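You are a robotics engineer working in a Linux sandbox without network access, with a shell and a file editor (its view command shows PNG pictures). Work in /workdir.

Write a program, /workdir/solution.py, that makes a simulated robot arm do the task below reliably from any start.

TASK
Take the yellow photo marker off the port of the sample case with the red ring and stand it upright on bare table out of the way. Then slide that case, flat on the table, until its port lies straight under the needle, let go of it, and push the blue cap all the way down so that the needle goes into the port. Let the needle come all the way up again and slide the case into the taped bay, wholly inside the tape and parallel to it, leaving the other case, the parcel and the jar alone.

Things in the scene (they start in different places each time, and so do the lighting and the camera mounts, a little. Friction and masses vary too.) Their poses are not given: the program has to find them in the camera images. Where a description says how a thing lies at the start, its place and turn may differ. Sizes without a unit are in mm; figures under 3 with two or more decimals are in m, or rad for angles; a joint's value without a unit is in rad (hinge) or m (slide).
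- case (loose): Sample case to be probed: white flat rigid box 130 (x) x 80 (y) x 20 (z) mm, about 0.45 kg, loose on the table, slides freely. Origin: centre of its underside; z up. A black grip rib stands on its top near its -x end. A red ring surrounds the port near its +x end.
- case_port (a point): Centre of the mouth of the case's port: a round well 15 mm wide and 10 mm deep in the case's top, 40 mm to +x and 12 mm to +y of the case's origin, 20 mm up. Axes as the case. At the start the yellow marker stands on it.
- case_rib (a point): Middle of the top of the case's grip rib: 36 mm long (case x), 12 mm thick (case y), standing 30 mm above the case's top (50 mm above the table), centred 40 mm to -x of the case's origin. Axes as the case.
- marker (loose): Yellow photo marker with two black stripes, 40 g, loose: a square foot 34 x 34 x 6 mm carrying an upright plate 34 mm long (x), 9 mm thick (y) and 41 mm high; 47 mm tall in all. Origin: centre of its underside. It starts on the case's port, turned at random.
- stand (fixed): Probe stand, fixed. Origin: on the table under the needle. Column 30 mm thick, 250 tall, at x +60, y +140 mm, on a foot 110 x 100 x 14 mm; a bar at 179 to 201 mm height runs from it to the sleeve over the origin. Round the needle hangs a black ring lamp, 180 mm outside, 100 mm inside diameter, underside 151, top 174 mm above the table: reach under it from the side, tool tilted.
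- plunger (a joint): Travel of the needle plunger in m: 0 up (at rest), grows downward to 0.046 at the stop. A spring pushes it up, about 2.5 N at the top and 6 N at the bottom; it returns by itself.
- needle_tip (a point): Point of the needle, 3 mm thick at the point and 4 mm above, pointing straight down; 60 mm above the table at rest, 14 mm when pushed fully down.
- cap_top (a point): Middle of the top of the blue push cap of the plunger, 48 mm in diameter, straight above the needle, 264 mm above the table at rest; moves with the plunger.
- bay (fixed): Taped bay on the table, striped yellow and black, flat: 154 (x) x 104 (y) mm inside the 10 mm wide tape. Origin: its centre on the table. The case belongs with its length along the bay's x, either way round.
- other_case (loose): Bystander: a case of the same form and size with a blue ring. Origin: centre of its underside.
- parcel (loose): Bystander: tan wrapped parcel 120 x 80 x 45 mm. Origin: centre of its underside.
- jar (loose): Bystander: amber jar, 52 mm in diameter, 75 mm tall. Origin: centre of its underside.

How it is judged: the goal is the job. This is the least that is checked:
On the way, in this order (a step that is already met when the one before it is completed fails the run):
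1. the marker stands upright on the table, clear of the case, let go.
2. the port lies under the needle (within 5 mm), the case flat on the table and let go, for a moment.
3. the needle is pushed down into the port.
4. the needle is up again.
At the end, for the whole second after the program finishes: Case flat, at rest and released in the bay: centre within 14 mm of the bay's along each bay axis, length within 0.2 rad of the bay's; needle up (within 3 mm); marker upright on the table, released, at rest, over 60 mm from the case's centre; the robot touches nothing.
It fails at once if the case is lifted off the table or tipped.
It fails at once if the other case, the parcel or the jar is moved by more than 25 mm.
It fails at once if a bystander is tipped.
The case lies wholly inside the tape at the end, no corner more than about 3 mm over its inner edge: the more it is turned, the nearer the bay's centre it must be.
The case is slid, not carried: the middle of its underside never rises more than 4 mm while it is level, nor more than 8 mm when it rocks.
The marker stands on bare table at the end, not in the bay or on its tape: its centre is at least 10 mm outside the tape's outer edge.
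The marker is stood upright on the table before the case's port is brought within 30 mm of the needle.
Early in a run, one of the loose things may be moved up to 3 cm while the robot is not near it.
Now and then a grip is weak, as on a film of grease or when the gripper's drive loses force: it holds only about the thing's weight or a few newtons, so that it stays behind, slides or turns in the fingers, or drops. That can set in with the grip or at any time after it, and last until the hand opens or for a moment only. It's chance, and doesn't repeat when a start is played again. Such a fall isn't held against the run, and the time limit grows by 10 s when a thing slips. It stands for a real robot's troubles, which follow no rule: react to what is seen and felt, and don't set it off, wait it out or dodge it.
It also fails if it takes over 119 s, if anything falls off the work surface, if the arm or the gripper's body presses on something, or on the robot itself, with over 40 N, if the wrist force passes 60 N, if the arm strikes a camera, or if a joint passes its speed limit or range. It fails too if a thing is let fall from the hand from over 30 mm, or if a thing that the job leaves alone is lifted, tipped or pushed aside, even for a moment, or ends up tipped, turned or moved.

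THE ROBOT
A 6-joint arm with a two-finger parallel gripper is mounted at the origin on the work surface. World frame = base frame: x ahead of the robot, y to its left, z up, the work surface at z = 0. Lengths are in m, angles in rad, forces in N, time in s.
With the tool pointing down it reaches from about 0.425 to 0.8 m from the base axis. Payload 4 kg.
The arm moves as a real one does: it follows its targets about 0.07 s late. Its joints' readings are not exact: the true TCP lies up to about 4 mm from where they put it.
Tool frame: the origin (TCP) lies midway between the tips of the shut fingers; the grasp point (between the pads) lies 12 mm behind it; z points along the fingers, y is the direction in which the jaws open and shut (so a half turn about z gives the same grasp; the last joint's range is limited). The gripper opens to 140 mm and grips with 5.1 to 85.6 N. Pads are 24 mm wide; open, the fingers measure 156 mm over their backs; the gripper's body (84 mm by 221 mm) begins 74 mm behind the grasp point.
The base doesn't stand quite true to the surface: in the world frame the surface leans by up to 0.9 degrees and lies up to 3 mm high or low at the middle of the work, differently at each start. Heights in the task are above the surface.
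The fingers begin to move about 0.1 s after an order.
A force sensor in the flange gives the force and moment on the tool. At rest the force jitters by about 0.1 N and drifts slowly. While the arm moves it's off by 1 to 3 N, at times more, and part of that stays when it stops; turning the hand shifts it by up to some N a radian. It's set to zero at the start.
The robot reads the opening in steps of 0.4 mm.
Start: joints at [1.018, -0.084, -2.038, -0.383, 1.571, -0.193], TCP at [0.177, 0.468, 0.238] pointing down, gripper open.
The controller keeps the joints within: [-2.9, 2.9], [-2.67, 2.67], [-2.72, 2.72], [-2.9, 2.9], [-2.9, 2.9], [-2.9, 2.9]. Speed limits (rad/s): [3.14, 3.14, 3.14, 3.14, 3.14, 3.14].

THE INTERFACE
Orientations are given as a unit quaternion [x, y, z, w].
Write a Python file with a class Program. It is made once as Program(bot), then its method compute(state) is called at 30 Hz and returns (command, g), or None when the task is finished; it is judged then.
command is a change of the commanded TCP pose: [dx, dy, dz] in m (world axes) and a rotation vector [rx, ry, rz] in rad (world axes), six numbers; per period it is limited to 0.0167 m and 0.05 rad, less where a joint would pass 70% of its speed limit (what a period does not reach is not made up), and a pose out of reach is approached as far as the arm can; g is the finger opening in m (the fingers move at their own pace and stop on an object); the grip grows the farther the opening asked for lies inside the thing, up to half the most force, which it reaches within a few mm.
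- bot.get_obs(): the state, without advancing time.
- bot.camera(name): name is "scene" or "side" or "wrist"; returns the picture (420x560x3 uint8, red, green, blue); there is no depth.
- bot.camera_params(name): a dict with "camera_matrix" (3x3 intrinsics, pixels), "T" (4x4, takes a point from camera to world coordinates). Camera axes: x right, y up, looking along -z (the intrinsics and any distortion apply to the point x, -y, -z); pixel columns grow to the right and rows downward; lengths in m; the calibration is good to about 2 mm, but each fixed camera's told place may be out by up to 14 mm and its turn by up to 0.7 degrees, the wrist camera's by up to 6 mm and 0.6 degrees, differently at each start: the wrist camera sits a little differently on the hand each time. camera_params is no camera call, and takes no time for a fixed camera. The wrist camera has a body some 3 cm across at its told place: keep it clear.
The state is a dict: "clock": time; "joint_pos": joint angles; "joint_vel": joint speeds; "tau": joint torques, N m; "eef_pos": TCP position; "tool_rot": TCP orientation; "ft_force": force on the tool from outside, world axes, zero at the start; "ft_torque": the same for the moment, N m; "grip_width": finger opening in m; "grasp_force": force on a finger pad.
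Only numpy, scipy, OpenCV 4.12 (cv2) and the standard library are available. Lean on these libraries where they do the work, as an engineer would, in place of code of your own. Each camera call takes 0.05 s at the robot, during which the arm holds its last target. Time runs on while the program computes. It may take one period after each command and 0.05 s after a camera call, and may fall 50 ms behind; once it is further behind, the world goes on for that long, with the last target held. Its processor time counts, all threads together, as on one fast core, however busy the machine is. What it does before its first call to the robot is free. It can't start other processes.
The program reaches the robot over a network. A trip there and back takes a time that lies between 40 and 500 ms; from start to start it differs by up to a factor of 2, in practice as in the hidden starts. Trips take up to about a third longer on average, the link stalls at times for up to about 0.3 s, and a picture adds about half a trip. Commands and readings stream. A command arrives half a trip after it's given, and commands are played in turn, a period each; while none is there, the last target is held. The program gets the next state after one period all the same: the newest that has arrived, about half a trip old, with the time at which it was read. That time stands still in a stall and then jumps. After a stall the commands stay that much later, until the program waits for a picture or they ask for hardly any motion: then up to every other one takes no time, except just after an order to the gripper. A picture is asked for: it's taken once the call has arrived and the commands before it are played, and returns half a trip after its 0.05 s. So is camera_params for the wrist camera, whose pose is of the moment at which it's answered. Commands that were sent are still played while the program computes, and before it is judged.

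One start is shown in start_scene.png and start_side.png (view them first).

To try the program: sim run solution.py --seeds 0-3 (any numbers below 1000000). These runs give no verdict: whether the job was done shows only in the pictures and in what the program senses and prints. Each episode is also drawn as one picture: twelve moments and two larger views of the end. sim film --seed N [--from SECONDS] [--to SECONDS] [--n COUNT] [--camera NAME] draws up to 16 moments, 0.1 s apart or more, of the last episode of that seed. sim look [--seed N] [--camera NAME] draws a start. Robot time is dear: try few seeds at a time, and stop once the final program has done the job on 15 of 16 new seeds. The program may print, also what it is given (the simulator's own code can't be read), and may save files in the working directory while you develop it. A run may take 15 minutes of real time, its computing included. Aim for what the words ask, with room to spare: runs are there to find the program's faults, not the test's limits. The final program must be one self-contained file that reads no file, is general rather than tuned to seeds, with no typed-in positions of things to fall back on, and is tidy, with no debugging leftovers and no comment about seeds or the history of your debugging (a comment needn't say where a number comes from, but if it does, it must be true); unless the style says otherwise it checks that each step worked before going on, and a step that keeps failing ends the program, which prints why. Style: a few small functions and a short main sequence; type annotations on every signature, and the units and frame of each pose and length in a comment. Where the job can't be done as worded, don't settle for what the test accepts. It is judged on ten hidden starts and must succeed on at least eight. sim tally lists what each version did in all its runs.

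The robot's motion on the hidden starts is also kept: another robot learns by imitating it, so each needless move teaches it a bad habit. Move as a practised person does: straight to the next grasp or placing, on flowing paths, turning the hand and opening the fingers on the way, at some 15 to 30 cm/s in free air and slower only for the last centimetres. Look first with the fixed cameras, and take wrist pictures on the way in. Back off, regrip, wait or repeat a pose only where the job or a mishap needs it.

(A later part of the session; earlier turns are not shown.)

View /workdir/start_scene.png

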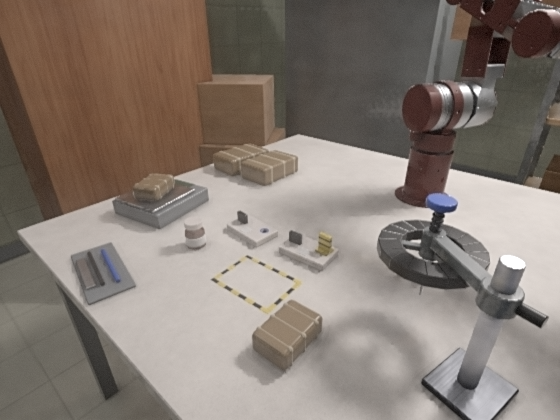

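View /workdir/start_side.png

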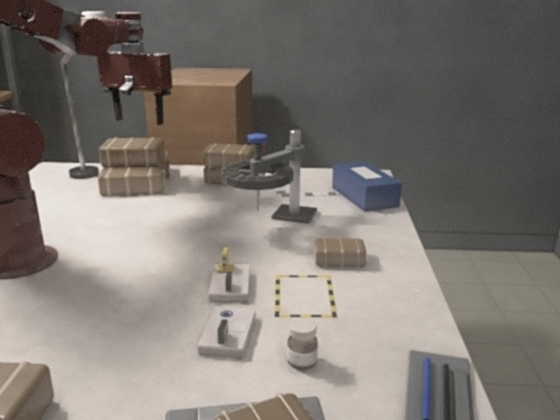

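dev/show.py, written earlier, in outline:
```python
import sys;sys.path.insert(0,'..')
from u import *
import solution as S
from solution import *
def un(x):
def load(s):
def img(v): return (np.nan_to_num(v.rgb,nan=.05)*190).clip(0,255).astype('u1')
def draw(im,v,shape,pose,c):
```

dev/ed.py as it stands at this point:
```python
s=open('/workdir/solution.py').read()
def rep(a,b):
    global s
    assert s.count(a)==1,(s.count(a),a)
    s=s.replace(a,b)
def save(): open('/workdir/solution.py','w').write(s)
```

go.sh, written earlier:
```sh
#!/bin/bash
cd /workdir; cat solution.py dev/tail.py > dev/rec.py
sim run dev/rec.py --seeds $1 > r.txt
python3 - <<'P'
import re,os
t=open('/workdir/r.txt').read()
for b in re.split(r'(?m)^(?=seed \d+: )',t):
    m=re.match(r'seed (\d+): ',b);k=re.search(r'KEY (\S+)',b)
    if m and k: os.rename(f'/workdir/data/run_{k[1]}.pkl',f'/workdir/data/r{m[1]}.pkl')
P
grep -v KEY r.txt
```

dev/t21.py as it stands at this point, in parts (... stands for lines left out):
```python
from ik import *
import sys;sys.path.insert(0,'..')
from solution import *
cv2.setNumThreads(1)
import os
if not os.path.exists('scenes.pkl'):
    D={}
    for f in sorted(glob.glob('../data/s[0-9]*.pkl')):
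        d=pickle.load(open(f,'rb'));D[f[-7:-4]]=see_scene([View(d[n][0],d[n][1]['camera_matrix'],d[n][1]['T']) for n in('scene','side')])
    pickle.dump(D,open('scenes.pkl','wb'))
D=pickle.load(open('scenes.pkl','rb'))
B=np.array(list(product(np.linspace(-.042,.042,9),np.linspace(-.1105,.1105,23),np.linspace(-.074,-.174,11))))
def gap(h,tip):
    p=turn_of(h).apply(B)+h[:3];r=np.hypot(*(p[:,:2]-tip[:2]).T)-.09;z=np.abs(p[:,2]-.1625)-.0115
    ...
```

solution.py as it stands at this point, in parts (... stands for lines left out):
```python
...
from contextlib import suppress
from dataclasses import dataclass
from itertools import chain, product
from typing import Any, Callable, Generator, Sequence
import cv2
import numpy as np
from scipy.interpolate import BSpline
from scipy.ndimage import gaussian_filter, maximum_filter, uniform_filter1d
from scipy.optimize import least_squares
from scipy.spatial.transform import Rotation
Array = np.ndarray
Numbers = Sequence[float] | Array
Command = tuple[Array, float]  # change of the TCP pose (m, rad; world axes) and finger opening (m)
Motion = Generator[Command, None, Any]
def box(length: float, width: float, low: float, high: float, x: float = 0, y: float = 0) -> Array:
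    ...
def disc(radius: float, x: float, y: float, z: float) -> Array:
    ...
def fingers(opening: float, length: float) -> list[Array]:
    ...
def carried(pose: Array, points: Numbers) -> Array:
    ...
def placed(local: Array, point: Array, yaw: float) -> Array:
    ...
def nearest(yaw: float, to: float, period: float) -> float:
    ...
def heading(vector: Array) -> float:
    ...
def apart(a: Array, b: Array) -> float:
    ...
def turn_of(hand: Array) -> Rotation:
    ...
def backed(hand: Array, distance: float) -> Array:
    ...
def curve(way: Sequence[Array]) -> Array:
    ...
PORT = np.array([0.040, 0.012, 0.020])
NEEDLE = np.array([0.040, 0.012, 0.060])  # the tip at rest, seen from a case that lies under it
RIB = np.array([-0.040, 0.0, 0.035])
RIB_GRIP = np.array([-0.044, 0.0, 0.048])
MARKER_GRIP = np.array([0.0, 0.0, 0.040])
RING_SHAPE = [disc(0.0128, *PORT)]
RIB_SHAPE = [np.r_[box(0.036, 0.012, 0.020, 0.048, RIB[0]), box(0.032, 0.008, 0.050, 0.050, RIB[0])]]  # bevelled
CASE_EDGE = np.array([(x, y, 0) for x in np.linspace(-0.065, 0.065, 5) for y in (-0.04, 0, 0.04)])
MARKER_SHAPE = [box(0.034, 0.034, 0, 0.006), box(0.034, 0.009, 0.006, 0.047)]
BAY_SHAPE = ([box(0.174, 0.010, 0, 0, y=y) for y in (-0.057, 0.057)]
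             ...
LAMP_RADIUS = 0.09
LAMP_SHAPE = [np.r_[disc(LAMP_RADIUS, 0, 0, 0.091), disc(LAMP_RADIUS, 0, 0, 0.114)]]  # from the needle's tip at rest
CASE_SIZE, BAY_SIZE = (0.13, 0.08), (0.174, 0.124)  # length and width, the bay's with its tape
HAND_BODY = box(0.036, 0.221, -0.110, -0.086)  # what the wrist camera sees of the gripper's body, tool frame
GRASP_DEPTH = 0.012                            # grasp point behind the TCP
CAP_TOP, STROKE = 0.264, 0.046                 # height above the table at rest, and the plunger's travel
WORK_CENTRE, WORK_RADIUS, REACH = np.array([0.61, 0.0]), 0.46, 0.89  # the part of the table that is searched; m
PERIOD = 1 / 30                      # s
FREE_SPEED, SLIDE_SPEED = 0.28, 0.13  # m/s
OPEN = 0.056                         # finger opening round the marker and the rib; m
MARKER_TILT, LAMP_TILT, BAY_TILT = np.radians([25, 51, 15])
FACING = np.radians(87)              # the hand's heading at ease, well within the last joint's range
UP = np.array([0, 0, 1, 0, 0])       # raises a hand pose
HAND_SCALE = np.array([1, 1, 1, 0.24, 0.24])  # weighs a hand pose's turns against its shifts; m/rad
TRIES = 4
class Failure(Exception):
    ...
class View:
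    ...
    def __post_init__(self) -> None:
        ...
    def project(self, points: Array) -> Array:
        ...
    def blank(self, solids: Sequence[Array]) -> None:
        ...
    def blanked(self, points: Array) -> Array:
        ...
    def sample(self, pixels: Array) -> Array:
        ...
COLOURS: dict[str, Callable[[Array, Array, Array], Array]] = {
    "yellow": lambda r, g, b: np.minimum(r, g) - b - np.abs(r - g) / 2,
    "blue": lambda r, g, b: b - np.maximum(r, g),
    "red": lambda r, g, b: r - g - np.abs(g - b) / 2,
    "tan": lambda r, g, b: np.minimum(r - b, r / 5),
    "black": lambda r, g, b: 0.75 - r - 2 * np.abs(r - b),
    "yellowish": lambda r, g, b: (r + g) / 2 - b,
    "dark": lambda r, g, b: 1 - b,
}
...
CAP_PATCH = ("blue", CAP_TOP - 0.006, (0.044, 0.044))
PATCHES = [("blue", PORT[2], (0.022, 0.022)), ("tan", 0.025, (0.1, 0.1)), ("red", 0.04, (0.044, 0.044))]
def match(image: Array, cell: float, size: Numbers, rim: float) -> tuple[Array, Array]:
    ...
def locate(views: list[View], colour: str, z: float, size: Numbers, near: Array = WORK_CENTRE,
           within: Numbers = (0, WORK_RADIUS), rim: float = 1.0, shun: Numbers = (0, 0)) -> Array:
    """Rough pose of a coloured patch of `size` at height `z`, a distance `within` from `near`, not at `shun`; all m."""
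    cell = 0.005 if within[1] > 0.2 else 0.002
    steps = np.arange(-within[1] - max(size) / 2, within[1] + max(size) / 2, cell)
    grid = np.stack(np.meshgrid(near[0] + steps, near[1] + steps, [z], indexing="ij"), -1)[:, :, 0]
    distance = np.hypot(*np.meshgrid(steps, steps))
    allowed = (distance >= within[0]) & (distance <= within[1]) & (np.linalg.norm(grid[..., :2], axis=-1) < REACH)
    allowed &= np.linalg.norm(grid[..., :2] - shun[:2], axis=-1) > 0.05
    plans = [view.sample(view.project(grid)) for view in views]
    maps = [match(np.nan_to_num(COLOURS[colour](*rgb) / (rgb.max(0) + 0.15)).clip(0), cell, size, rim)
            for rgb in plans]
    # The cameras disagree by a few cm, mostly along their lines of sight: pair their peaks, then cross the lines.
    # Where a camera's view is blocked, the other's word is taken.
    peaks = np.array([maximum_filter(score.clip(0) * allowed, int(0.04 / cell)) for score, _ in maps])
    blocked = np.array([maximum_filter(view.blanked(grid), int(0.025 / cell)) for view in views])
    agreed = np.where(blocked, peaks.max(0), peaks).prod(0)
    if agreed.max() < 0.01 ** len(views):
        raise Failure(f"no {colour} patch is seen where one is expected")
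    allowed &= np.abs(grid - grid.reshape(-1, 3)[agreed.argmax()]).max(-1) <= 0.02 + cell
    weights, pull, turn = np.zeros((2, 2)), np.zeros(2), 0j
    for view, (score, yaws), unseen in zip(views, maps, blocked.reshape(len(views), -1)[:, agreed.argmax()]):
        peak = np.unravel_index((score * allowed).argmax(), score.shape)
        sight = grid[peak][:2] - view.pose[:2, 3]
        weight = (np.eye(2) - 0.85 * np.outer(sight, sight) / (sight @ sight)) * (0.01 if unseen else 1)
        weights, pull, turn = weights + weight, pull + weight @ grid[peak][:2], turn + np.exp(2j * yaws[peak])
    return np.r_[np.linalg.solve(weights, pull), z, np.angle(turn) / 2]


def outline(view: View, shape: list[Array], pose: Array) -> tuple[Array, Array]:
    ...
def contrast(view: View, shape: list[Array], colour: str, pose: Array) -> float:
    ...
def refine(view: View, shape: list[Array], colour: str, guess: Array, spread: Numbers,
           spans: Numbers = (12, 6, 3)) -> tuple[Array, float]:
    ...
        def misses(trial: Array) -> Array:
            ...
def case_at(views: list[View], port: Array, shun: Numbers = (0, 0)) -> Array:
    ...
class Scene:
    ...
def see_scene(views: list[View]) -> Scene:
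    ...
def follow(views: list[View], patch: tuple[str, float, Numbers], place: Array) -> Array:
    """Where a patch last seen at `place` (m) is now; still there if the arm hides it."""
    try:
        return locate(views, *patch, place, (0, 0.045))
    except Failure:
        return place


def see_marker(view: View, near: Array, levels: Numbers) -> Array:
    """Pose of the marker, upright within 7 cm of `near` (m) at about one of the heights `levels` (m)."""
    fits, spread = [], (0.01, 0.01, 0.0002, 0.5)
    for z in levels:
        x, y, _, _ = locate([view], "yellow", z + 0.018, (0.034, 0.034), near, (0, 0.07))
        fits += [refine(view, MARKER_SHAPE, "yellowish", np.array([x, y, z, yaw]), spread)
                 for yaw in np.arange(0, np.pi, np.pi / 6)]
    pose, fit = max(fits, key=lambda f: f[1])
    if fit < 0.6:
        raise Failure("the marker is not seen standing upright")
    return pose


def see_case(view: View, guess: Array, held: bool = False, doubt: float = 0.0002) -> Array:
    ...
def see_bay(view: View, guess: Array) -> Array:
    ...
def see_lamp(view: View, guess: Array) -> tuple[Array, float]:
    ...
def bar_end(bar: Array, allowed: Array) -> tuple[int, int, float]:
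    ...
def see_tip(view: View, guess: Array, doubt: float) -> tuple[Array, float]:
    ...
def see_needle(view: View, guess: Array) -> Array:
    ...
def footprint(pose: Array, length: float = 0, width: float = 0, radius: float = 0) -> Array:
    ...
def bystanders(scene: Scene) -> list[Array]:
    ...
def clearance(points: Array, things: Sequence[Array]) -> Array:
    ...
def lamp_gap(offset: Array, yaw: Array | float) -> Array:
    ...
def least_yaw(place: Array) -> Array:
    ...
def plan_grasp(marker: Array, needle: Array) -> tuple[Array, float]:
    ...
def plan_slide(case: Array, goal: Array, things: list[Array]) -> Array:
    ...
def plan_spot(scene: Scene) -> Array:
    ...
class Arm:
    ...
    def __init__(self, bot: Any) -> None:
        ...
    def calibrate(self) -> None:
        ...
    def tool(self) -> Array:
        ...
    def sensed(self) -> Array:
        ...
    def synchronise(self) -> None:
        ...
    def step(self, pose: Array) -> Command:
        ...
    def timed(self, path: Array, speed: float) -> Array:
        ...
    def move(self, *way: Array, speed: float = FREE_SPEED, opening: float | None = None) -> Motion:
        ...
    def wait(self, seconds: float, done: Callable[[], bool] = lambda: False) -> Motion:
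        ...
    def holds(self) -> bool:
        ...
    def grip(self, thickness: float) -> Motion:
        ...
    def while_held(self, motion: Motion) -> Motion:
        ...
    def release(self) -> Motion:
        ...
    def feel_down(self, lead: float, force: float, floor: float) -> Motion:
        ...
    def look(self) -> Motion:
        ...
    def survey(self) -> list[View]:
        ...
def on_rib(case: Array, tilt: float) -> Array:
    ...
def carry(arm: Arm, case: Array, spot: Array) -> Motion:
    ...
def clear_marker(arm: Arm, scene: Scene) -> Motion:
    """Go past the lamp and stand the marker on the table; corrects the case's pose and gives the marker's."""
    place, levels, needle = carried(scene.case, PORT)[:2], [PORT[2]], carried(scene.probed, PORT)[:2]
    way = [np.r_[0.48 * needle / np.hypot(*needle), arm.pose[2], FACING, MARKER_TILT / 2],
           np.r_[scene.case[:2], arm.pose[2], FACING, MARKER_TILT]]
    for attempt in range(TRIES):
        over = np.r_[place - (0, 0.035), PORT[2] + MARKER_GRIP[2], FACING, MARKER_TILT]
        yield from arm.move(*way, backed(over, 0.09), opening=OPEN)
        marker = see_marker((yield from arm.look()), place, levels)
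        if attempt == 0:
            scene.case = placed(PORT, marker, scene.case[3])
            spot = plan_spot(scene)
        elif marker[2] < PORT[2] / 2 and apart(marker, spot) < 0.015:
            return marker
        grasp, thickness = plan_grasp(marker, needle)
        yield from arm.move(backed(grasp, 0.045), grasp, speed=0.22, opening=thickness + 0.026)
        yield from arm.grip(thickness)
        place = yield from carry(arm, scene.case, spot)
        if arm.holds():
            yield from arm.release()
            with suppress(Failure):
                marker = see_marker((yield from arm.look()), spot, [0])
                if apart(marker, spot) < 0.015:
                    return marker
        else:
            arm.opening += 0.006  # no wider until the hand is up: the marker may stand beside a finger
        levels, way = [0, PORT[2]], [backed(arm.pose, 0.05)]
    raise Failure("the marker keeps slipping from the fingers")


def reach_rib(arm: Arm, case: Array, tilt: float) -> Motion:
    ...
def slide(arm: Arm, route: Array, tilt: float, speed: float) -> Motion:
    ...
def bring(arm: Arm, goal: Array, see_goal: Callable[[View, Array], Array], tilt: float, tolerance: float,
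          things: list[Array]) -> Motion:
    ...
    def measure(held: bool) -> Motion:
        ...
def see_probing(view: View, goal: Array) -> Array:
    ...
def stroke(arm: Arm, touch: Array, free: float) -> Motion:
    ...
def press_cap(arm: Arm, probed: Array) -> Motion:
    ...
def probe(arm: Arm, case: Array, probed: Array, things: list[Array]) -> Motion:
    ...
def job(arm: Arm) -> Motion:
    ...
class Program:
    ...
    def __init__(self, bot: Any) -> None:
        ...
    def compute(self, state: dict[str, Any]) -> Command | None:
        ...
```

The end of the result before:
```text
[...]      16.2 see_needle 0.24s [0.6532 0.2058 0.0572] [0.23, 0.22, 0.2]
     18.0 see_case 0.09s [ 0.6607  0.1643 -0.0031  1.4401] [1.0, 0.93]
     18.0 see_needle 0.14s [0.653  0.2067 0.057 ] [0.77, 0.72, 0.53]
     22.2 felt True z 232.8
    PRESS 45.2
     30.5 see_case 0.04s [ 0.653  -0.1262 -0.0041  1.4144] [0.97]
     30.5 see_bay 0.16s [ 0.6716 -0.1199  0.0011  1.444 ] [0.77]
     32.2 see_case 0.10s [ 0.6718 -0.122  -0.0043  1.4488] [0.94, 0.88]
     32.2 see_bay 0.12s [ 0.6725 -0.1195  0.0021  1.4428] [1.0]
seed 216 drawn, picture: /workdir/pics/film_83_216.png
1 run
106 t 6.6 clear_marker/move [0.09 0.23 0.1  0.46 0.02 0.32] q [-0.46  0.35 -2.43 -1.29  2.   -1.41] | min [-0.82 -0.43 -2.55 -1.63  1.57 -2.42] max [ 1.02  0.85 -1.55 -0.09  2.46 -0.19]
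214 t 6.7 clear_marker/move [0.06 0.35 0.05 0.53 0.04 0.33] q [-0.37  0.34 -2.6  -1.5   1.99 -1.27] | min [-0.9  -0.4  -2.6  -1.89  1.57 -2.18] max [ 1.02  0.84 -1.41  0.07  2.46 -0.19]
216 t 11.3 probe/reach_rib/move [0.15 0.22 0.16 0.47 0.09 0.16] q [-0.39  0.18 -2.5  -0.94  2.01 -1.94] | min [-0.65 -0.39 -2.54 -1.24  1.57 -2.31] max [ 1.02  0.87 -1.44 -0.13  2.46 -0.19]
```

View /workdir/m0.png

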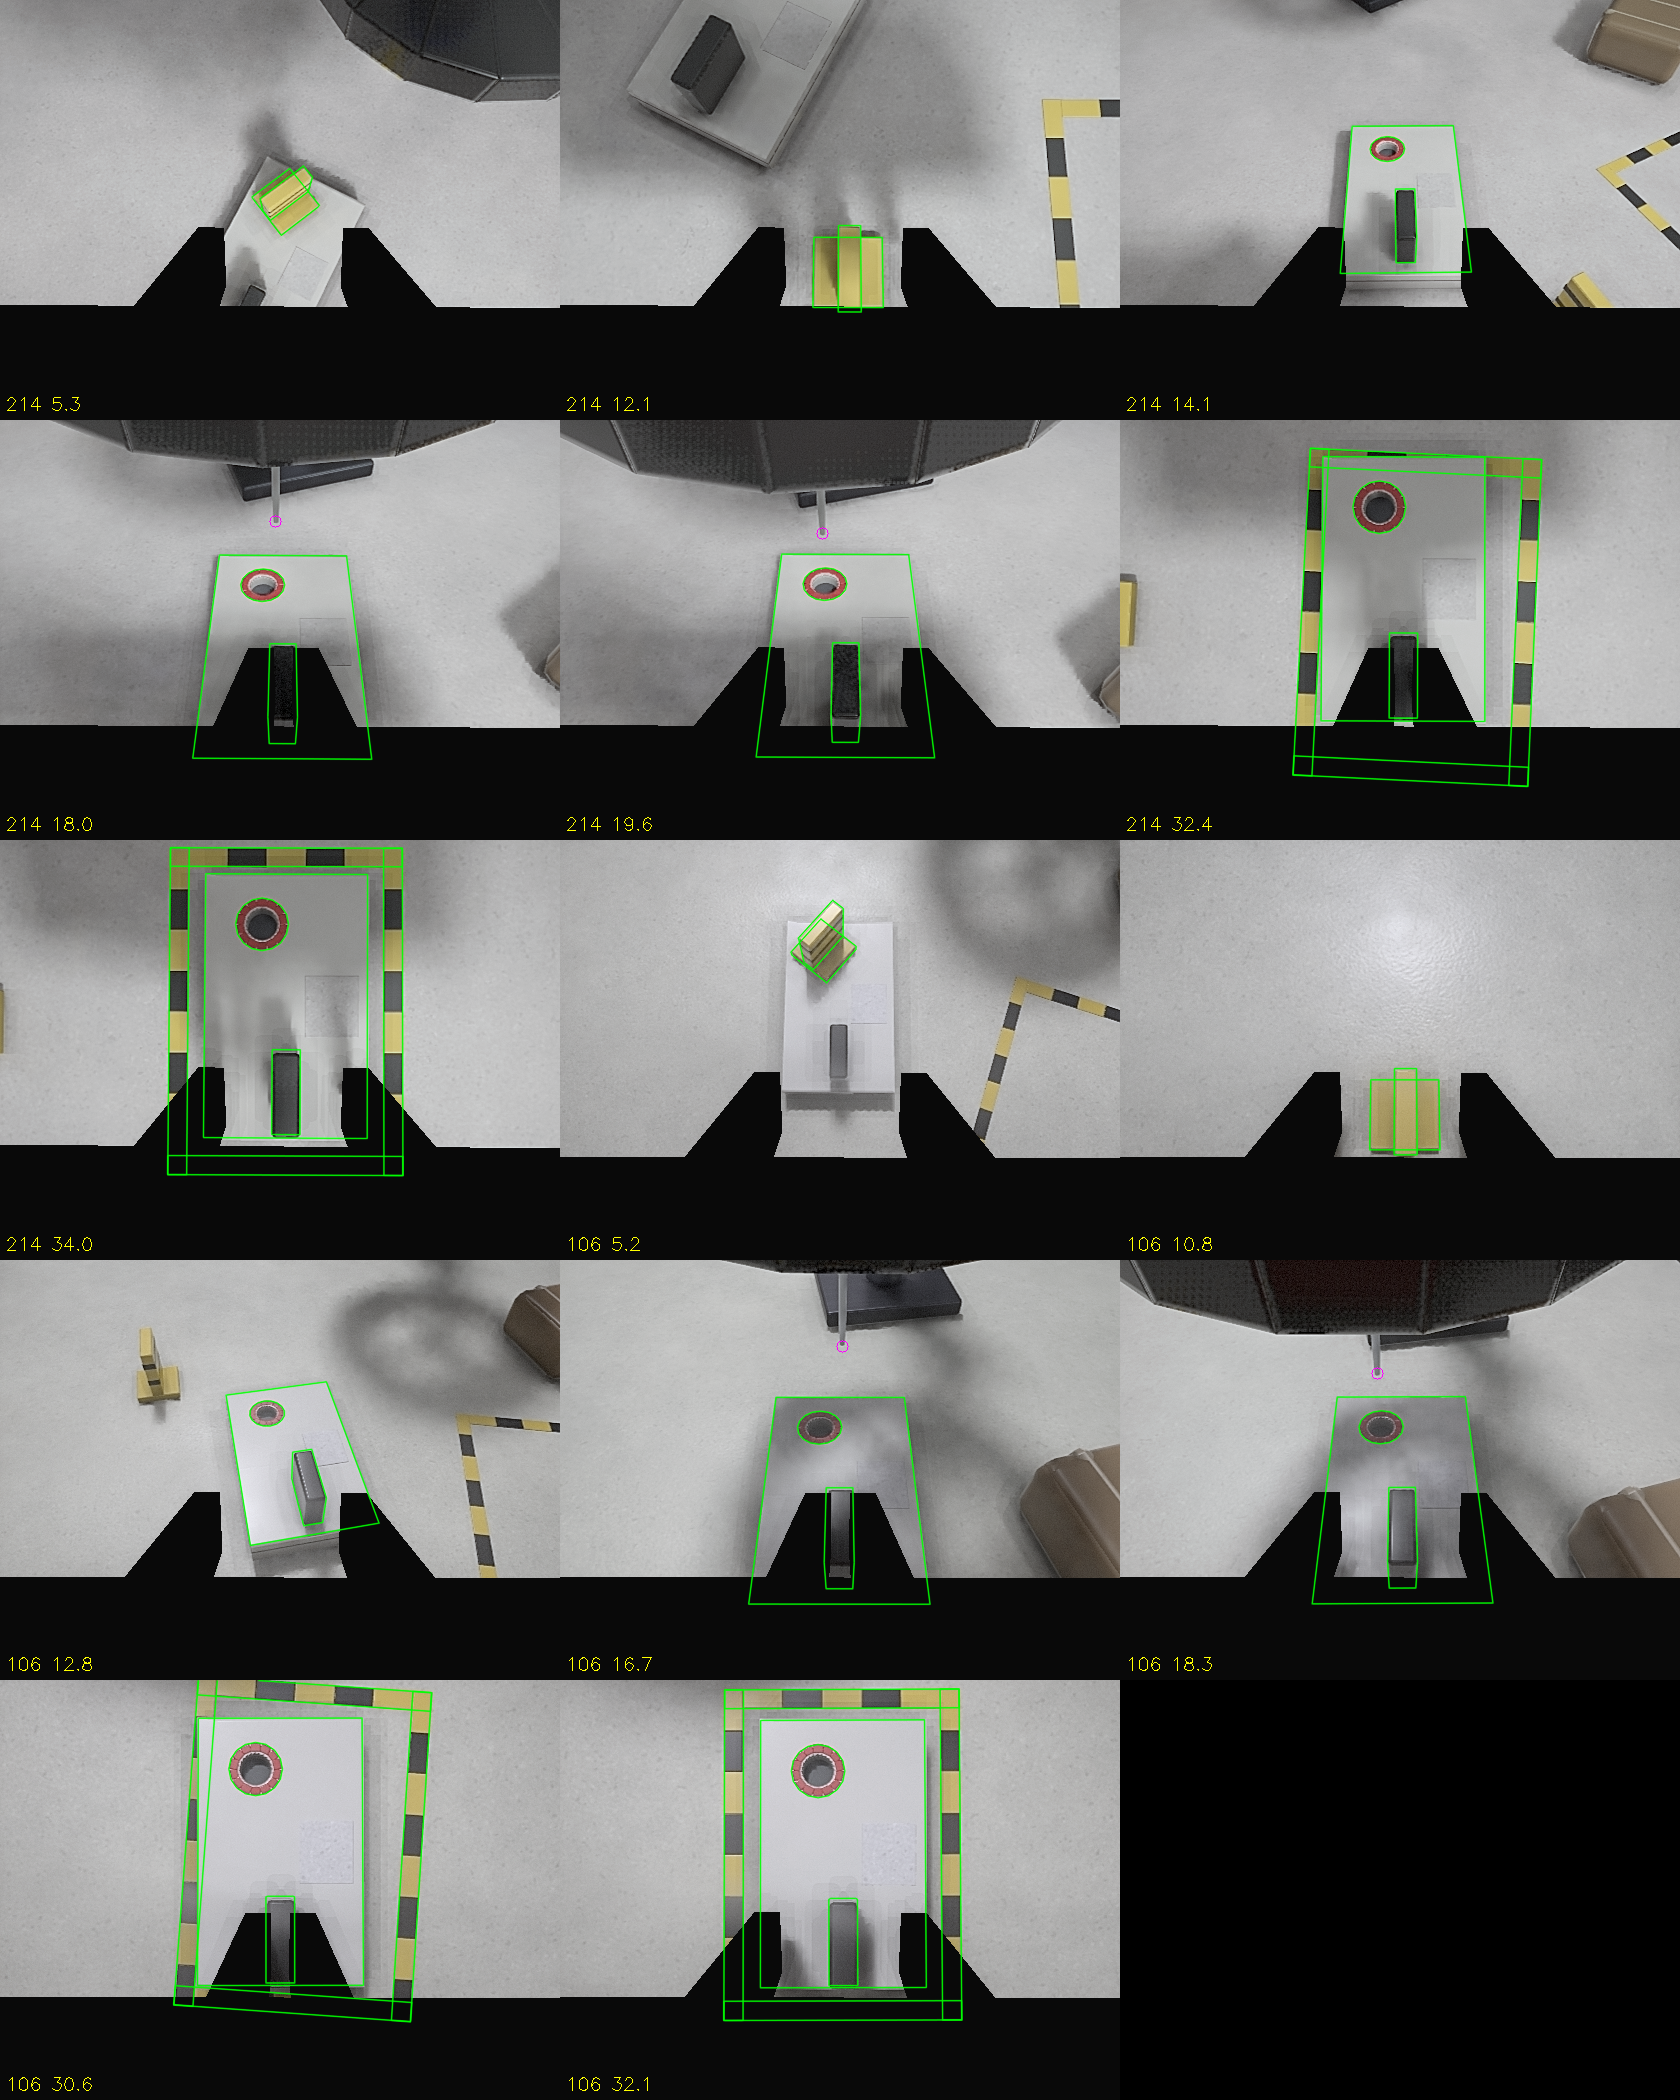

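```bash
cd /workdir/dev && cat > t25.py <<'E'
from show import *
import inspect,collections
cv2.setNumThreads(1)
src=inspect.getsource(S.locate).replace("    if agreed.max() <","    REC[(colour,len(views),round(z,1),size[0])].append((round(float(agreed.max()**(1/len(views))),3),CUR[0]))\n    if agreed.max() <")
S.REC=collections.defaultdict(list);S.CUR=[0];exec(src,S.__dict__)
F=collections.defaultdict(list)
for s in list(range(1,15))+[20,21,22,106,214,216]:
    S.CUR[0]=s
    for n,t,a,k,r,f in load(s)['calls']:
        if n in('see_case','see_bay','see_marker') and r is not None:
            getattr(S,n)(*un(a),**k);F[n].append((float(max(f) if n=='see_marker' else f[-1]),s))
for f in sorted(glob.glob('../data/s[0-9]*.pkl')):
    d=pickle.load(open(f,'rb'));S.CUR[0]=f[-7:-4];S.see_scene([View(d[n][0],d[n][1]['camera_matrix'],d[n][1]['T']) for n in('scene','side')])
for k,v in S.REC.items(): print(k,len(v),sorted(v)[:4],'median',np.median([x[0] for x in v]))
for k,v in F.items(): print(k,len(v),sorted(v)[:5])
E
python3 t25.py; awk 'length>120{print FILENAME": "FNR": "length}' ../solution.py; sed -n 88,215p ../solution.py
```

```text
# Points and convex solids in their owner's frame; m.
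PORT = np.array([0.040, 0.012, 0.020])
NEEDLE = np.array([0.040, 0.012, 0.060])  # the tip at rest, seen from a case that lies under it
RIB = np.array([-0.040, 0.0, 0.035])
RIB_GRIP = np.array([-0.044, 0.0, 0.048])
MARKER_GRIP = np.array([0.0, 0.0, 0.040])
RING_SHAPE = [disc(0.0128, *PORT)]
RIB_SHAPE = [np.r_[box(0.036, 0.012, 0.020, 0.048, RIB[0]), box(0.032, 0.008, 0.050, 0.050, RIB[0])]]  # bevelled
CASE_EDGE = np.array([(x, y, 0) for x in np.linspace(-0.065, 0.065, 5) for y in (-0.04, 0, 0.04)])
MARKER_SHAPE = [box(0.034, 0.034, 0, 0.006), box(0.034, 0.009, 0.006, 0.047)]
BAY_SHAPE = ([box(0.174, 0.010, 0, 0, y=y) for y in (-0.057, 0.057)]
             + [box(0.010, 0.124, 0, 0, x=x) for x in (-0.082, 0.082)])
LAMP_RADIUS = 0.09
LAMP_SHAPE = [np.r_[disc(LAMP_RADIUS, 0, 0, 0.091), disc(LAMP_RADIUS, 0, 0, 0.114)]]  # from the needle's tip at rest
CASE_SIZE, BAY_SIZE = (0.13, 0.08), (0.174, 0.124)  # length and width, the bay's with its tape
HAND_BODY = box(0.036, 0.221, -0.110, -0.086)  # what the wrist camera sees of the gripper's body, tool frame
GRASP_DEPTH = 0.012                            # grasp point behind the TCP
CAP_TOP, STROKE = 0.264, 0.046                 # height above the table at rest, and the plunger's travel
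WORK_CENTRE, WORK_RADIUS, REACH = np.array([0.61, 0.0]), 0.46, 0.89  # the part of the table that is searched; m

PERIOD = 1 / 30                      # s
FREE_SPEED, SLIDE_SPEED = 0.28, 0.13  # m/s
OPEN = 0.056                         # finger opening round the marker and the rib; m
MARKER_TILT, LAMP_TILT, BAY_TILT = np.radians([25, 51, 15])
FACING = np.radians(87)              # the hand's heading at ease, well within the last joint's range
UP = np.array([0, 0, 1, 0, 0])       # raises a hand pose
HAND_SCALE = np.array([1, 1, 1, 0.24, 0.24])  # weighs a hand pose's turns against its shifts; m/rad
TRIES = 4


class Failure(Exception):
    """A step did not work; the message says why."""


# ---------------------------------------------------------------- vision

@dataclass
class View:
    """A picture with its calibration."""
    rgb: Array     # scaled so that the table is (1, 1, 1); NaN where the scene is hidden
    matrix: Array  # intrinsics; pixels
    pose: Array    # 4x4, camera to world; m

    def __post_init__(self) -> None:
        few = self.rgb[::6, ::6].reshape(-1, 3)
        white = np.median(few[few.sum(1) >= np.percentile(few.sum(1), 70)], axis=0)
        self.rgb = self.rgb.astype(np.float32) / white.astype(np.float32)

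    def project(self, points: Array) -> Array:
        """Pixels (column, row) of world points (m)."""
        ray = (points - self.pose[:3, 3]) @ self.pose[:3, :3] * (1, -1, -1) @ self.matrix.T
        return ray[..., :2] / ray[..., 2:]

    def blank(self, solids: Sequence[Array]) -> None:
        """Mark what lies behind convex solids, given by their corners (m), as hidden."""
        hidden = np.zeros(self.rgb.shape[:2], np.uint8)
        for corners in solids:
            cv2.fillConvexPoly(hidden, cv2.convexHull(self.project(corners).astype(np.int32)), 1)
        self.rgb[cv2.dilate(hidden, np.ones((9, 9))) > 0] = np.nan

    def blanked(self, points: Array) -> Array:
        """Which of a grid of world points (m) lie in a blanked part of the picture."""
        return np.isnan(cv2.remap(self.rgb, self.project(points).astype(np.float32), None, cv2.INTER_NEAREST)[..., 0])

    def sample(self, pixels: Array) -> Array:
        """Red, green and blue at a grid of pixels; NaN outside the picture."""
        rgb = cv2.remap(self.rgb, pixels.astype(np.float32), None, cv2.INTER_LINEAR, borderValue=(np.nan,) * 3)
        return np.moveaxis(rgb, -1, 0)


COLOURS: dict[str, Callable[[Array, Array, Array], Array]] = {
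    "yellow": lambda r, g, b: np.minimum(r, g) - b - np.abs(r - g) / 2,
    "blue": lambda r, g, b: b - np.maximum(r, g),
    "red": lambda r, g, b: r - g - np.abs(g - b) / 2,
    "tan": lambda r, g, b: np.minimum(r - b, r / 5),
    "black": lambda r, g, b: 0.75 - r - 2 * np.abs(r - b),
    "yellowish": lambda r, g, b: (r + g) / 2 - b,
    "dark": lambda r, g, b: 1 - b,
}

# Colour, height (m) and size (m) of the patches that mark the cap, and the other case's port, the parcel and the jar.
CAP_PATCH = ("blue", CAP_TOP - 0.006, (0.044, 0.044))
PATCHES = [("blue", PORT[2], (0.022, 0.022)), ("tan", 0.025, (0.1, 0.1)), ("red", 0.04, (0.044, 0.044))]


def match(image: Array, cell: float, size: Numbers, rim: float) -> tuple[Array, Array]:
    """Per cell (m) of a plan view: how well a rectangle of `size` (m), filled `rim` (m) deep, fits, and its yaw."""
    half = int((np.hypot(*size) / 2 + 0.012) / cell)
    x, y = np.mgrid[-half:half + 1, -half:half + 1] * cell
    yaws = np.arange(0, np.pi, np.pi / 20) if size[0] != size[1] else np.zeros(1)
    scores = []
    for c, s in zip(np.cos(yaws), np.sin(yaws)):
        outside = np.maximum(np.abs(c * x + s * y) - size[0] / 2, np.abs(c * y - s * x) - size[1] / 2)
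        on = (outside <= 0) & (outside > -rim)
        off = (outside < 0.012) & ~on
        scores.append(cv2.filter2D(image, -1, (on / on.sum() - off / off.sum()).astype(np.float32)))
    return gaussian_filter(np.max(scores, axis=0), min(*size, rim) / cell / 5), yaws[np.argmax(scores, axis=0)]


def locate(views: list[View], colour: str, z: float, size: Numbers, near: Array = WORK_CENTRE,
           within: Numbers = (0, WORK_RADIUS), rim: float = 1.0, shun: Numbers = (0, 0)) -> Array:
    """Rough pose of a coloured patch of `size` at height `z`, a distance `within` from `near`, not at `shun`; all m."""
    cell = 0.005 if within[1] > 0.2 else 0.002
    steps = np.arange(-within[1] - max(size) / 2, within[1] + max(size) / 2, cell)
    grid = np.stack(np.meshgrid(near[0] + steps, near[1] + steps, [z], indexing="ij"), -1)[:, :, 0]
    distance = np.hypot(*np.meshgrid(steps, steps))
    allowed = (distance >= within[0]) & (distance <= within[1]) & (np.linalg.norm(grid[..., :2], axis=-1) < REACH)
    allowed &= np.linalg.norm(grid[..., :2] - shun[:2], axis=-1) > 0.05
    plans = [view.sample(view.project(grid)) for view in views]
    maps = [match(np.nan_to_num(COLOURS[colour](*rgb) / (rgb.max(0) + 0.15)).clip(0), cell, size, rim)
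            for rgb in plans]
    # The cameras disagree by a few cm, mostly along their lines of sight: pair their peaks, then cross the lines.
    # Where a camera's view is blocked, the other's word is taken.
    peaks = np.array([maximum_filter(score.clip(0) * allowed, int(0.04 / cell)) for score, _ in maps])
    blocked = np.array([maximum_filter(view.blanked(grid), int(0.025 / cell)) for view in views])
    agreed = np.where(blocked, peaks.max(0), peaks).prod(0)
    if agreed.max() < 0.01 ** len(views):
        raise Failure(f"no {colour} patch is seen where one is expected")
    allowed &= np.abs(grid - grid.reshape(-1, 3)[agreed.argmax()]).max(-1) <= 0.02 + cell
    weights, pull, turn = np.zeros((2, 2)), np.zeros(2), 0j
    for view, (score, yaws), unseen in zip(views, maps, blocked.reshape(len(views), -1)[:, agreed.argmax()]):
        peak = np.unravel_index((score * allowed).argmax(), score.shape)
        sight = grid[peak][:2] - view.pose[:2, 3]
        weight = (np.eye(2) - 0.85 * np.outer(sight, sight) / (sight @ sight)) * (0.01 if unseen else 1)
        weights, pull, turn = weights + weight, pull + weight @ grid[peak][:2], turn + np.exp(2j * yaws[peak])
    return np.r_[np.linalg.solve(weights, pull), z, np.angle(turn) / 2]


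Traceback (most recent call last):
  File "/workdir/dev/t25.py", line 11, in <module>
    getattr(S,n)(*un(a),**k);F[n].append((float(max(f) if n=='see_marker' else f[-1]),s))
    ~~~~~~~~~~~~^^^^^^^^^^^^
  File "/workdir/dev/../solution.py", line 316, in see_marker
    raise Failure("the marker is not seen standing upright")
solution.Failure: the marker is not seen standing upright
```

```bash
cd /workdir/dev && python3 - <<'E'
s=open('t25.py').read()
s=s.replace("            getattr(S,n)(*un(a),**k);F[n]","            try: getattr(S,n)(*un(a),**k)\n            except Failure as e: print('FAIL',s,n,t,a[1:],r,f)\n            F[n]")
open('t25.py','w').write(s)
E
python3 t25.py
```

```text
FAIL 3 see_marker 10.6583 [array([0.4369, 0.0412]), [0]] [ 0.4386  0.0441 -0.0098  1.528 ] [np.float64(0.33), np.float64(0.27), np.float64(0.16), np.float64(1.0), np.float64(0.17), np.float64(0.29)]
('yellow', 1, np.float64(0.0), 0.034) 45 [(0.077, 9), (0.078, 106), (0.08, 21), (0.095, 216)] median 0.132
('red', 1, np.float64(0.0), 0.024) 104 [(0.05, 9), (0.052, 106), (0.054, 106), (0.056, 9)] median 0.096
('yellowish', 1, np.float64(-0.0), 0.174) 39 [(0.047, 9), (0.05, 5), (0.051, 13), (0.053, 3)] median 0.08
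('blue', 2, 0.3, 0.044) 44 [(0.082, '004'), (0.085, '219'), (0.086, '006'), (0.089, '214')] median 0.1175
('blue', 1, 0.3, 0.044) 88 [(0.065, '004'), (0.068, '212'), (0.069, '006'), (0.076, '215')] median 0.115
('yellow', 2, 0.0, 0.034) 44 [(0.038, '216'), (0.064, '009'), (0.067, '206'), (0.07, '211')] median 0.089
('black', 2, np.float64(0.0), 0.02) 88 [(0.121, '010'), (0.201, '022'), (0.206, '014'), (0.21, '014')] median 0.354
('yellowish', 2, 0, 0.174) 44 [(0.058, '010'), (0.063, '008'), (0.066, '208'), (0.071, '004')] median 0.085
('blue', 2, np.float64(0.0), 0.022) 44 [(0.024, '221'), (0.026, '212'), (0.026, '219'), (0.028, '009')] median 0.038
('tan', 2, 0.0, 0.1) 44 [(0.035, '008'), (0.037, '020'), (0.037, '201'), (0.04, '208')] median 0.046
('red', 2, 0.0, 0.044) 44 [(0.017, '221'), (0.019, '004'), (0.022, '010'), (0.023, '015')] median 0.031
see_marker 43 [(0.67, 21), (0.7, 3), (0.75, 2), (0.77, 1), (0.78, 9)]
see_case 104 [(0.61, 3), (0.62, 3), (0.75, 7), (0.78, 12), (0.79, 9)]
see_bay 39 [(0.52, 5), (0.6, 6), (0.61, 3), (0.61, 9), (0.61, 13)]
```

```bash
cd /workdir/dev && cat > t26.py <<'E'
from show import *
import inspect
cv2.setNumThreads(1)
R_=[];_r=S.refine
def rf(*a,**k): r=_r(*a,**k);R_.append(r[1]);return r
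S.refine=rf
src=inspect.getsource(S.see_marker);S.ZS=[0];exec(src.replace('0.0002','ZS[0]').replace('fit < 0.6','False'),S.__dict__)
for s in list(range(1,15))+[20,21,22,106,214,216]:
    o=f'{s:3d}'
    for n,t,a,k,r,f in load(s)['calls']:
        if n=='see_marker':
            o+=f' | {a[2]}'
            for z in(.0002,.001,.004):
                S.ZS[0]=z;R_.clear();p=S.see_marker(*un(a));o+=f' {max(R_):.2f}({p[2]*1e3:.0f})'
    o+=' case'
    for n,t,a,k,r,f in load(s)['calls']:
        if n=='see_case':
            R_.clear()
            try: S.see_case(*un(a),**k)
            except Failure: pass
            o+=f' {R_[-1]:.2f}'
    print(o)
E
python3 t26.py
```

```text
  1 | [np.float64(0.02)] 0.91(20) 0.94(19) 0.94(17) | [0] 0.77(0) 0.81(0) 0.82(1) case 0.81 1.00 0.90 0.97 0.85
  2 | [np.float64(0.02)] 0.71(20) 0.76(19) 0.94(10) | [0] 0.90(-0) 0.92(-2) 0.92(-3) case 0.95 1.00 0.87 0.88 0.86
  3 | [np.float64(0.02)] 0.72(20) 0.75(18) 0.91(10) | [0] 0.51(-0) 0.86(-5) 0.98(-10) case 0.96 1.00 0.99 0.88 0.85 0.97 0.80
  4 | [np.float64(0.02)] 0.91(20) 0.96(19) 0.96(17) | [0] 0.91(0) 0.91(0) 0.91(0) case 0.96 1.00 0.97 0.91 0.80
  5 | [np.float64(0.02)] 0.81(20) 0.86(18) 0.90(12) | [0] 0.96(-0) 0.96(-1) 0.96(-2) case 0.95 1.00 0.87 0.85 0.88
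  6 | [np.float64(0.02)] 0.85(20) 0.89(19) 0.87(16) | [0] 0.79(-0) 0.78(-0) 0.80(-0) case 0.96 1.00 0.91 0.91 0.81
  7 | [np.float64(0.02)] 0.83(20) 0.91(19) 0.96(14) | [0] 0.95(-0) 0.98(-1) 0.98(-2) case 0.82 1.00 0.80 0.88 0.81
  8 | [np.float64(0.02)] 0.93(20) 0.95(18) 0.98(13) | [0] 0.83(-0) 0.98(-3) 0.98(-5) case 0.98 1.00 0.89 0.94 0.86
  9 | [np.float64(0.02)] 0.73(20) 0.70(19) 0.69(17) | [0] 0.96(0) 0.96(0) 0.95(1) case 1.00 1.00 0.95 0.94 0.80
 10 | [np.float64(0.02)] 0.89(20) 0.91(19) 0.93(17) | [0] 0.84(0) 0.86(0) 0.86(0) case 0.84 0.96 0.92 0.94 0.78
 11 | [np.float64(0.02)] 0.86(20) 0.86(18) 0.93(13) | [0] 0.84(-0) 0.97(-3) 1.00(-5) case 0.95 1.00 0.92 0.91 0.91 0.80
 12 | [np.float64(0.02)] 0.93(20) 0.96(19) 0.96(16) | [0] 1.00(-0) 1.00(-0) 1.00(-0) case 0.96 1.00 0.94 0.88 0.78
 13 | [np.float64(0.02)] 0.91(20) 0.89(19) 0.93(17) | [0] 0.96(0) 0.98(0) 1.00(0) case 1.00 1.00 0.84 0.94 0.84
 14 | [np.float64(0.02)] 0.86(20) 0.87(19) 0.88(16) | [0] 0.96(-0) 0.93(-2) 0.97(-3) case 0.91 1.00 0.95 0.88 0.85
 20 | [np.float64(0.02)] 0.98(20) 1.00(19) 0.98(17) | [0] 0.98(-0) 0.98(-1) 0.98(-2) case 0.79 1.00 0.91 0.88 0.85
 21 | [np.float64(0.02)] 1.00(20) 1.00(20) 1.00(19) | [0] 0.67(0) 0.71(0) 0.80(2) | [0, np.float64(0.02)] 0.95(0) 0.93(0) 0.95(1) | [0] 0.98(0) 0.98(1) 0.98(3) case 1.00 1.00 0.95 0.92 0.91 0.84
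 22 | [np.float64(0.02)] 0.95(20) 0.93(19) 0.95(15) | [0, np.float64(0.02)] 0.94(-0) 0.97(-1) 1.00(-4) | [0] 0.93(-0) 0.97(-2) 0.97(-4) case 0.86 1.00 0.93 0.91 0.88 0.82
106 | [np.float64(0.02)] 0.93(20) 0.93(19) 0.93(15) | [0] 0.95(-0) 0.98(-1) 0.98(-1) case 0.96 1.00 0.86 0.88 0.87
214 | [np.float64(0.02)] 1.00(20) 1.00(19) 1.00(18) | [0] 0.96(-0) 0.98(-1) 1.00(-1) case 0.96 1.00 0.85 0.88 0.82
216 | [np.float64(0.02)] 0.96(20) 1.00(20) 0.98(18) | [0] 1.00(0) 1.00(1) 0.98(2) case 0.80 1.00 0.93 0.97 0.88
```

```bash
cd /workdir/dev && python3 - <<'E'
import ed
from ed import rep,save
rep('fits, spread = [], (0.01, 0.01, 0.0002, 0.5)','fits, spread = [], (0.01, 0.01, 0.001, 0.5)')
rep('agreed.max() < 0.01 ** len(views)','agreed.max() < 0.007 ** len(views)')
rep('''PERIOD = 1 / 30                      # s
FREE_SPEED, SLIDE_SPEED = 0.28, 0.13  # m/s
OPEN = 0.056                         # finger opening round the marker and the rib; m
MARKER_TILT, LAMP_TILT, BAY_TILT = np.radians([25, 51, 15])
FACING = np.radians(87)              # the hand's heading at ease, well within the last joint's range
UP = np.array([0, 0, 1, 0, 0])       # raises a hand pose
''','''PERIOD = 1 / 30                       # s
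FREE_SPEED, SLIDE_SPEED = 0.28, 0.13  # m/s
OPEN = 0.056                          # finger opening round the marker and the rib; m
MARKER_TILT, LAMP_TILT, BAY_TILT = np.radians([25, 51, 15])
FACING = np.radians(87)               # the hand's heading at ease, well within the last joint's range
UP = np.array([0, 0, 1, 0, 0])        # raises a hand pose
''')
save()
E
cd ..; sed -n '/^# -* planning/,/^# -* the arm/p' solution.py; wc -l solution.py; md5sum solution.py; sim run solution.py --seeds 300-303
```

```text
# ---------------------------------------------------------------- planning

def footprint(pose: Array, length: float = 0, width: float = 0, radius: float = 0) -> Array:
    """A rectangle at a thing's pose grown by `radius`: [x, y, yaw, half length, half width, radius]; m, rad."""
    return np.array([pose[0], pose[1], pose[3], length / 2, width / 2, radius])


def bystanders(scene: Scene) -> list[Array]:
    """Footprints of the other case, the parcel and the jar."""
    ring, parcel, jar = scene.places
    other = placed(PORT, ring, scene.other_yaw)
    return [footprint(other, *CASE_SIZE), footprint(parcel, radius=0.072), footprint(jar, radius=0.026)]


def clearance(points: Array, things: Sequence[Array]) -> Array:
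    """Level distance (m) from each point to the nearest footprint; negative inside."""
    x, y, yaw, length, width, radius = np.array(things).T
    local = (points[..., :1] - x + 1j * (points[..., 1:2] - y)) * np.exp(-1j * yaw)
    u, v = np.abs(local.real) - length, np.abs(local.imag) - width
    return (np.hypot(u.clip(0), v.clip(0)) + np.maximum(u, v).clip(None, 0) - radius).min(-1)


def lamp_gap(offset: Array, yaw: Array | float) -> Array:
    """Level gap (m) from the gripper's body, at the marker's tilt and heading `yaw`, to a lamp at `offset` (m)."""
    local = offset[..., :2] @ (1, 1j) * np.exp(-1j * yaw)
    body = footprint(np.array([-0.05, 0, 0, 0]), 0.115, 0.221)  # from the grasp point, x along the heading
    return clearance(np.stack([local.real, local.imag], -1), [body]) - LAMP_RADIUS


def least_yaw(place: Array) -> Array:
    """Heading (rad) at the marker's tilt over a place [x, y] (m) below which the arm folds up against its base."""
    return np.arctan2(place[..., 1], place[..., 0]) + np.interp(np.hypot(*place.T), (0.42, 0.5), (1.15, 0.45))


def plan_grasp(marker: Array, needle: Array) -> tuple[Array, float]:
    """Hand pose that grips the marker's plate clear of the lamp at `needle` (m), and the thickness (m) it grips."""
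    yaws = np.arange(least_yaw(marker[:2]), heading(marker) + 2.3, 0.01)
    # Either pair of the plate's sides will do, and the closing fingers turn a slightly skewed plate into line.
    skew = np.abs(nearest(yaws, marker[3], np.pi) - marker[3])
    by_faces, by_ends = skew / 0.45, (np.pi / 2 - skew) / 0.12
    misfit, crowding = np.minimum(by_faces, by_ends), (0.06 - lamp_gap(needle - marker[:2], yaws)).clip(0) / 0.03
    best = np.argmin(np.where(misfit > 1, np.inf, misfit ** 2 + crowding ** 2 + 0.1 * (yaws - FACING) ** 2))
    return np.r_[carried(marker, MARKER_GRIP), yaws[best], MARKER_TILT], 0.009 if by_faces[best] <= 1 else 0.034


def plan_slide(case: Array, goal: Array, things: list[Array]) -> Array:
    """Case poses along a short route to `goal` that bows away from the footprints in `things`."""
    span = goal - case
    bends = np.linspace(-0.3, 0.3, 9)[:, None] * (-span[1], span[0], 0, 0)
    routes = np.array([curve([case, case + span / 4 + a, goal - span / 4 + b, goal]) for a, b in product(bends, bends)])
    edge = np.exp(1j * routes[:, ::4, 3:]) * (CASE_EDGE @ (1, 1j, 0)) + routes[:, ::4, :2] @ [[1], [1j]]
    gaps = clearance(np.stack([edge.real, edge.imag], -1), things).min(-1)
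    lengths = np.linalg.norm(np.diff(routes[..., :2], axis=1), axis=-1).sum(1)
    return routes[np.argmin(lengths + 200 * ((0.05 - gaps).clip(0) ** 2).mean(1))]


def plan_spot(scene: Scene) -> Array:
    """A near place [x, y] (m) for the marker, clear of the bystanders, the bay, the lamp and both slides."""
    case, probed, bay, things = scene.case, scene.probed, scene.bay, bystanders(scene)
    marker = carried(case, PORT)
    slides = np.r_[plan_slide(case, probed, things)[::8], plan_slide(probed, bay, things)[::8]]
    lamp = footprint(np.append(carried(probed, PORT), 0), radius=LAMP_RADIUS)
    keep_off = things + [lamp, footprint(bay, *BAY_SIZE)] + [footprint(pose, *CASE_SIZE) for pose in slides]
    spots = marker[:2] + np.mgrid[-0.25:0.251:0.01, -0.25:0.251:0.01].reshape(2, -1).T
    spots = spots[(np.abs(np.hypot(*spots.T) - 0.59) < 0.16) & (least_yaw(spots) < FACING)]
    rib = footprint(np.append(carried(case, RIB), case[3]), 0.036, 0.012)
    on_the_way = clearance(np.linspace(marker[:2], spots, 12), things + [rib]).min(0)
    room = np.min([clearance(spots, keep_off), on_the_way + 0.03, lamp_gap(lamp[:2] - spots, FACING) + 0.02], axis=0)
    best = np.argmax(room.clip(None, 0.075) - 0.12 * np.linalg.norm(spots - marker[:2], axis=1))
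    if room[best] < 0.035:
        raise Failure("there is no free place for the marker")
    return spots[best]


# ---------------------------------------------------------------- the arm
776 solution.py
5626a5d98ce448dee82182fa00c62b47  solution.py
seed 300: ran (35.35 s, 0.61 s of it while the program computed)
  peaks (forces smoothed over 0.04 s; joint_speed as a share of its limit): {'wrist_N': 19.24, 'joint_speed': 0.4}
seed 301: ran (6.67 s, 0.23 s of it while the program computed)
  peaks (forces smoothed over 0.04 s; joint_speed as a share of its limit): {'wrist_N': 7.68, 'joint_speed': 0.29}
  printed:
    Stopped: the marker is not seen standing upright.
seed 302: ran (37.05 s, 0.6 s of it while the program computed)
  peaks (forces smoothed over 0.04 s; joint_speed as a share of its limit): {'wrist_N': 14.07, 'joint_speed': 0.5}
seed 303: ran (36.39 s, 0.64 s of it while the program computed)
  peaks (forces smoothed over 0.04 s; joint_speed as a share of its limit): {'wrist_N': 19.55, 'joint_speed': 0.53}
seed 300 drawn, picture: /workdir/pics/film_87_300.png
seed 301 drawn, picture: /workdir/pics/film_87_301.png
seed 302 drawn, picture: /workdir/pics/film_87_302.png
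seed 303 drawn, picture: /workdir/pics/film_87_303.png
4 run
```

View /workdir/pics/film_87_301.png

```bash
cd /workdir/dev && ./go.sh 301 | cut -c1-170; python3 show.py 301
```

View /workdir/m0.png

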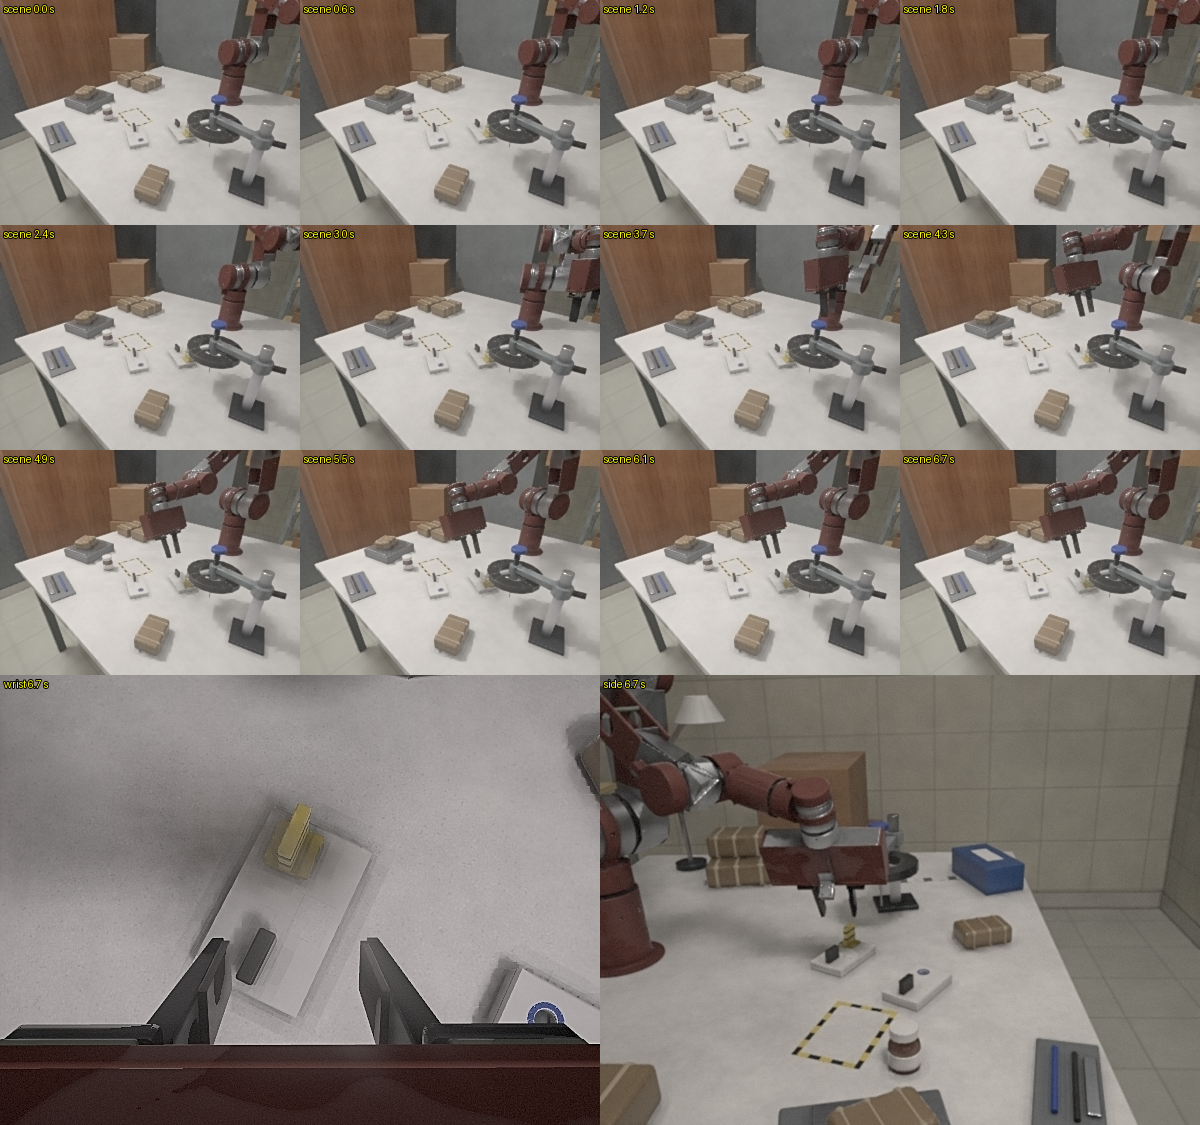

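```text
seed 301: ran (7.44 s, 0.2 s of it while the program computed)
  peaks (forces smoothed over 0.04 s; joint_speed as a share of its limit): {'wrist_N': 8.46, 'joint_speed': 0.29}
  printed:
    mount (array([-0.0022, -0.0017,  0.0024, -0.0027]), np.float64(0.6428571428571429))
      5.2 ! see_marker the marker is not seen standing upright [0.11, 0.14, 0.3, 0.31, 0.31, 0.33]
    Stopped: the marker is not seen standing upright.
seed 301 drawn, picture: /workdir/pics/film_88_301.png
1 run
```

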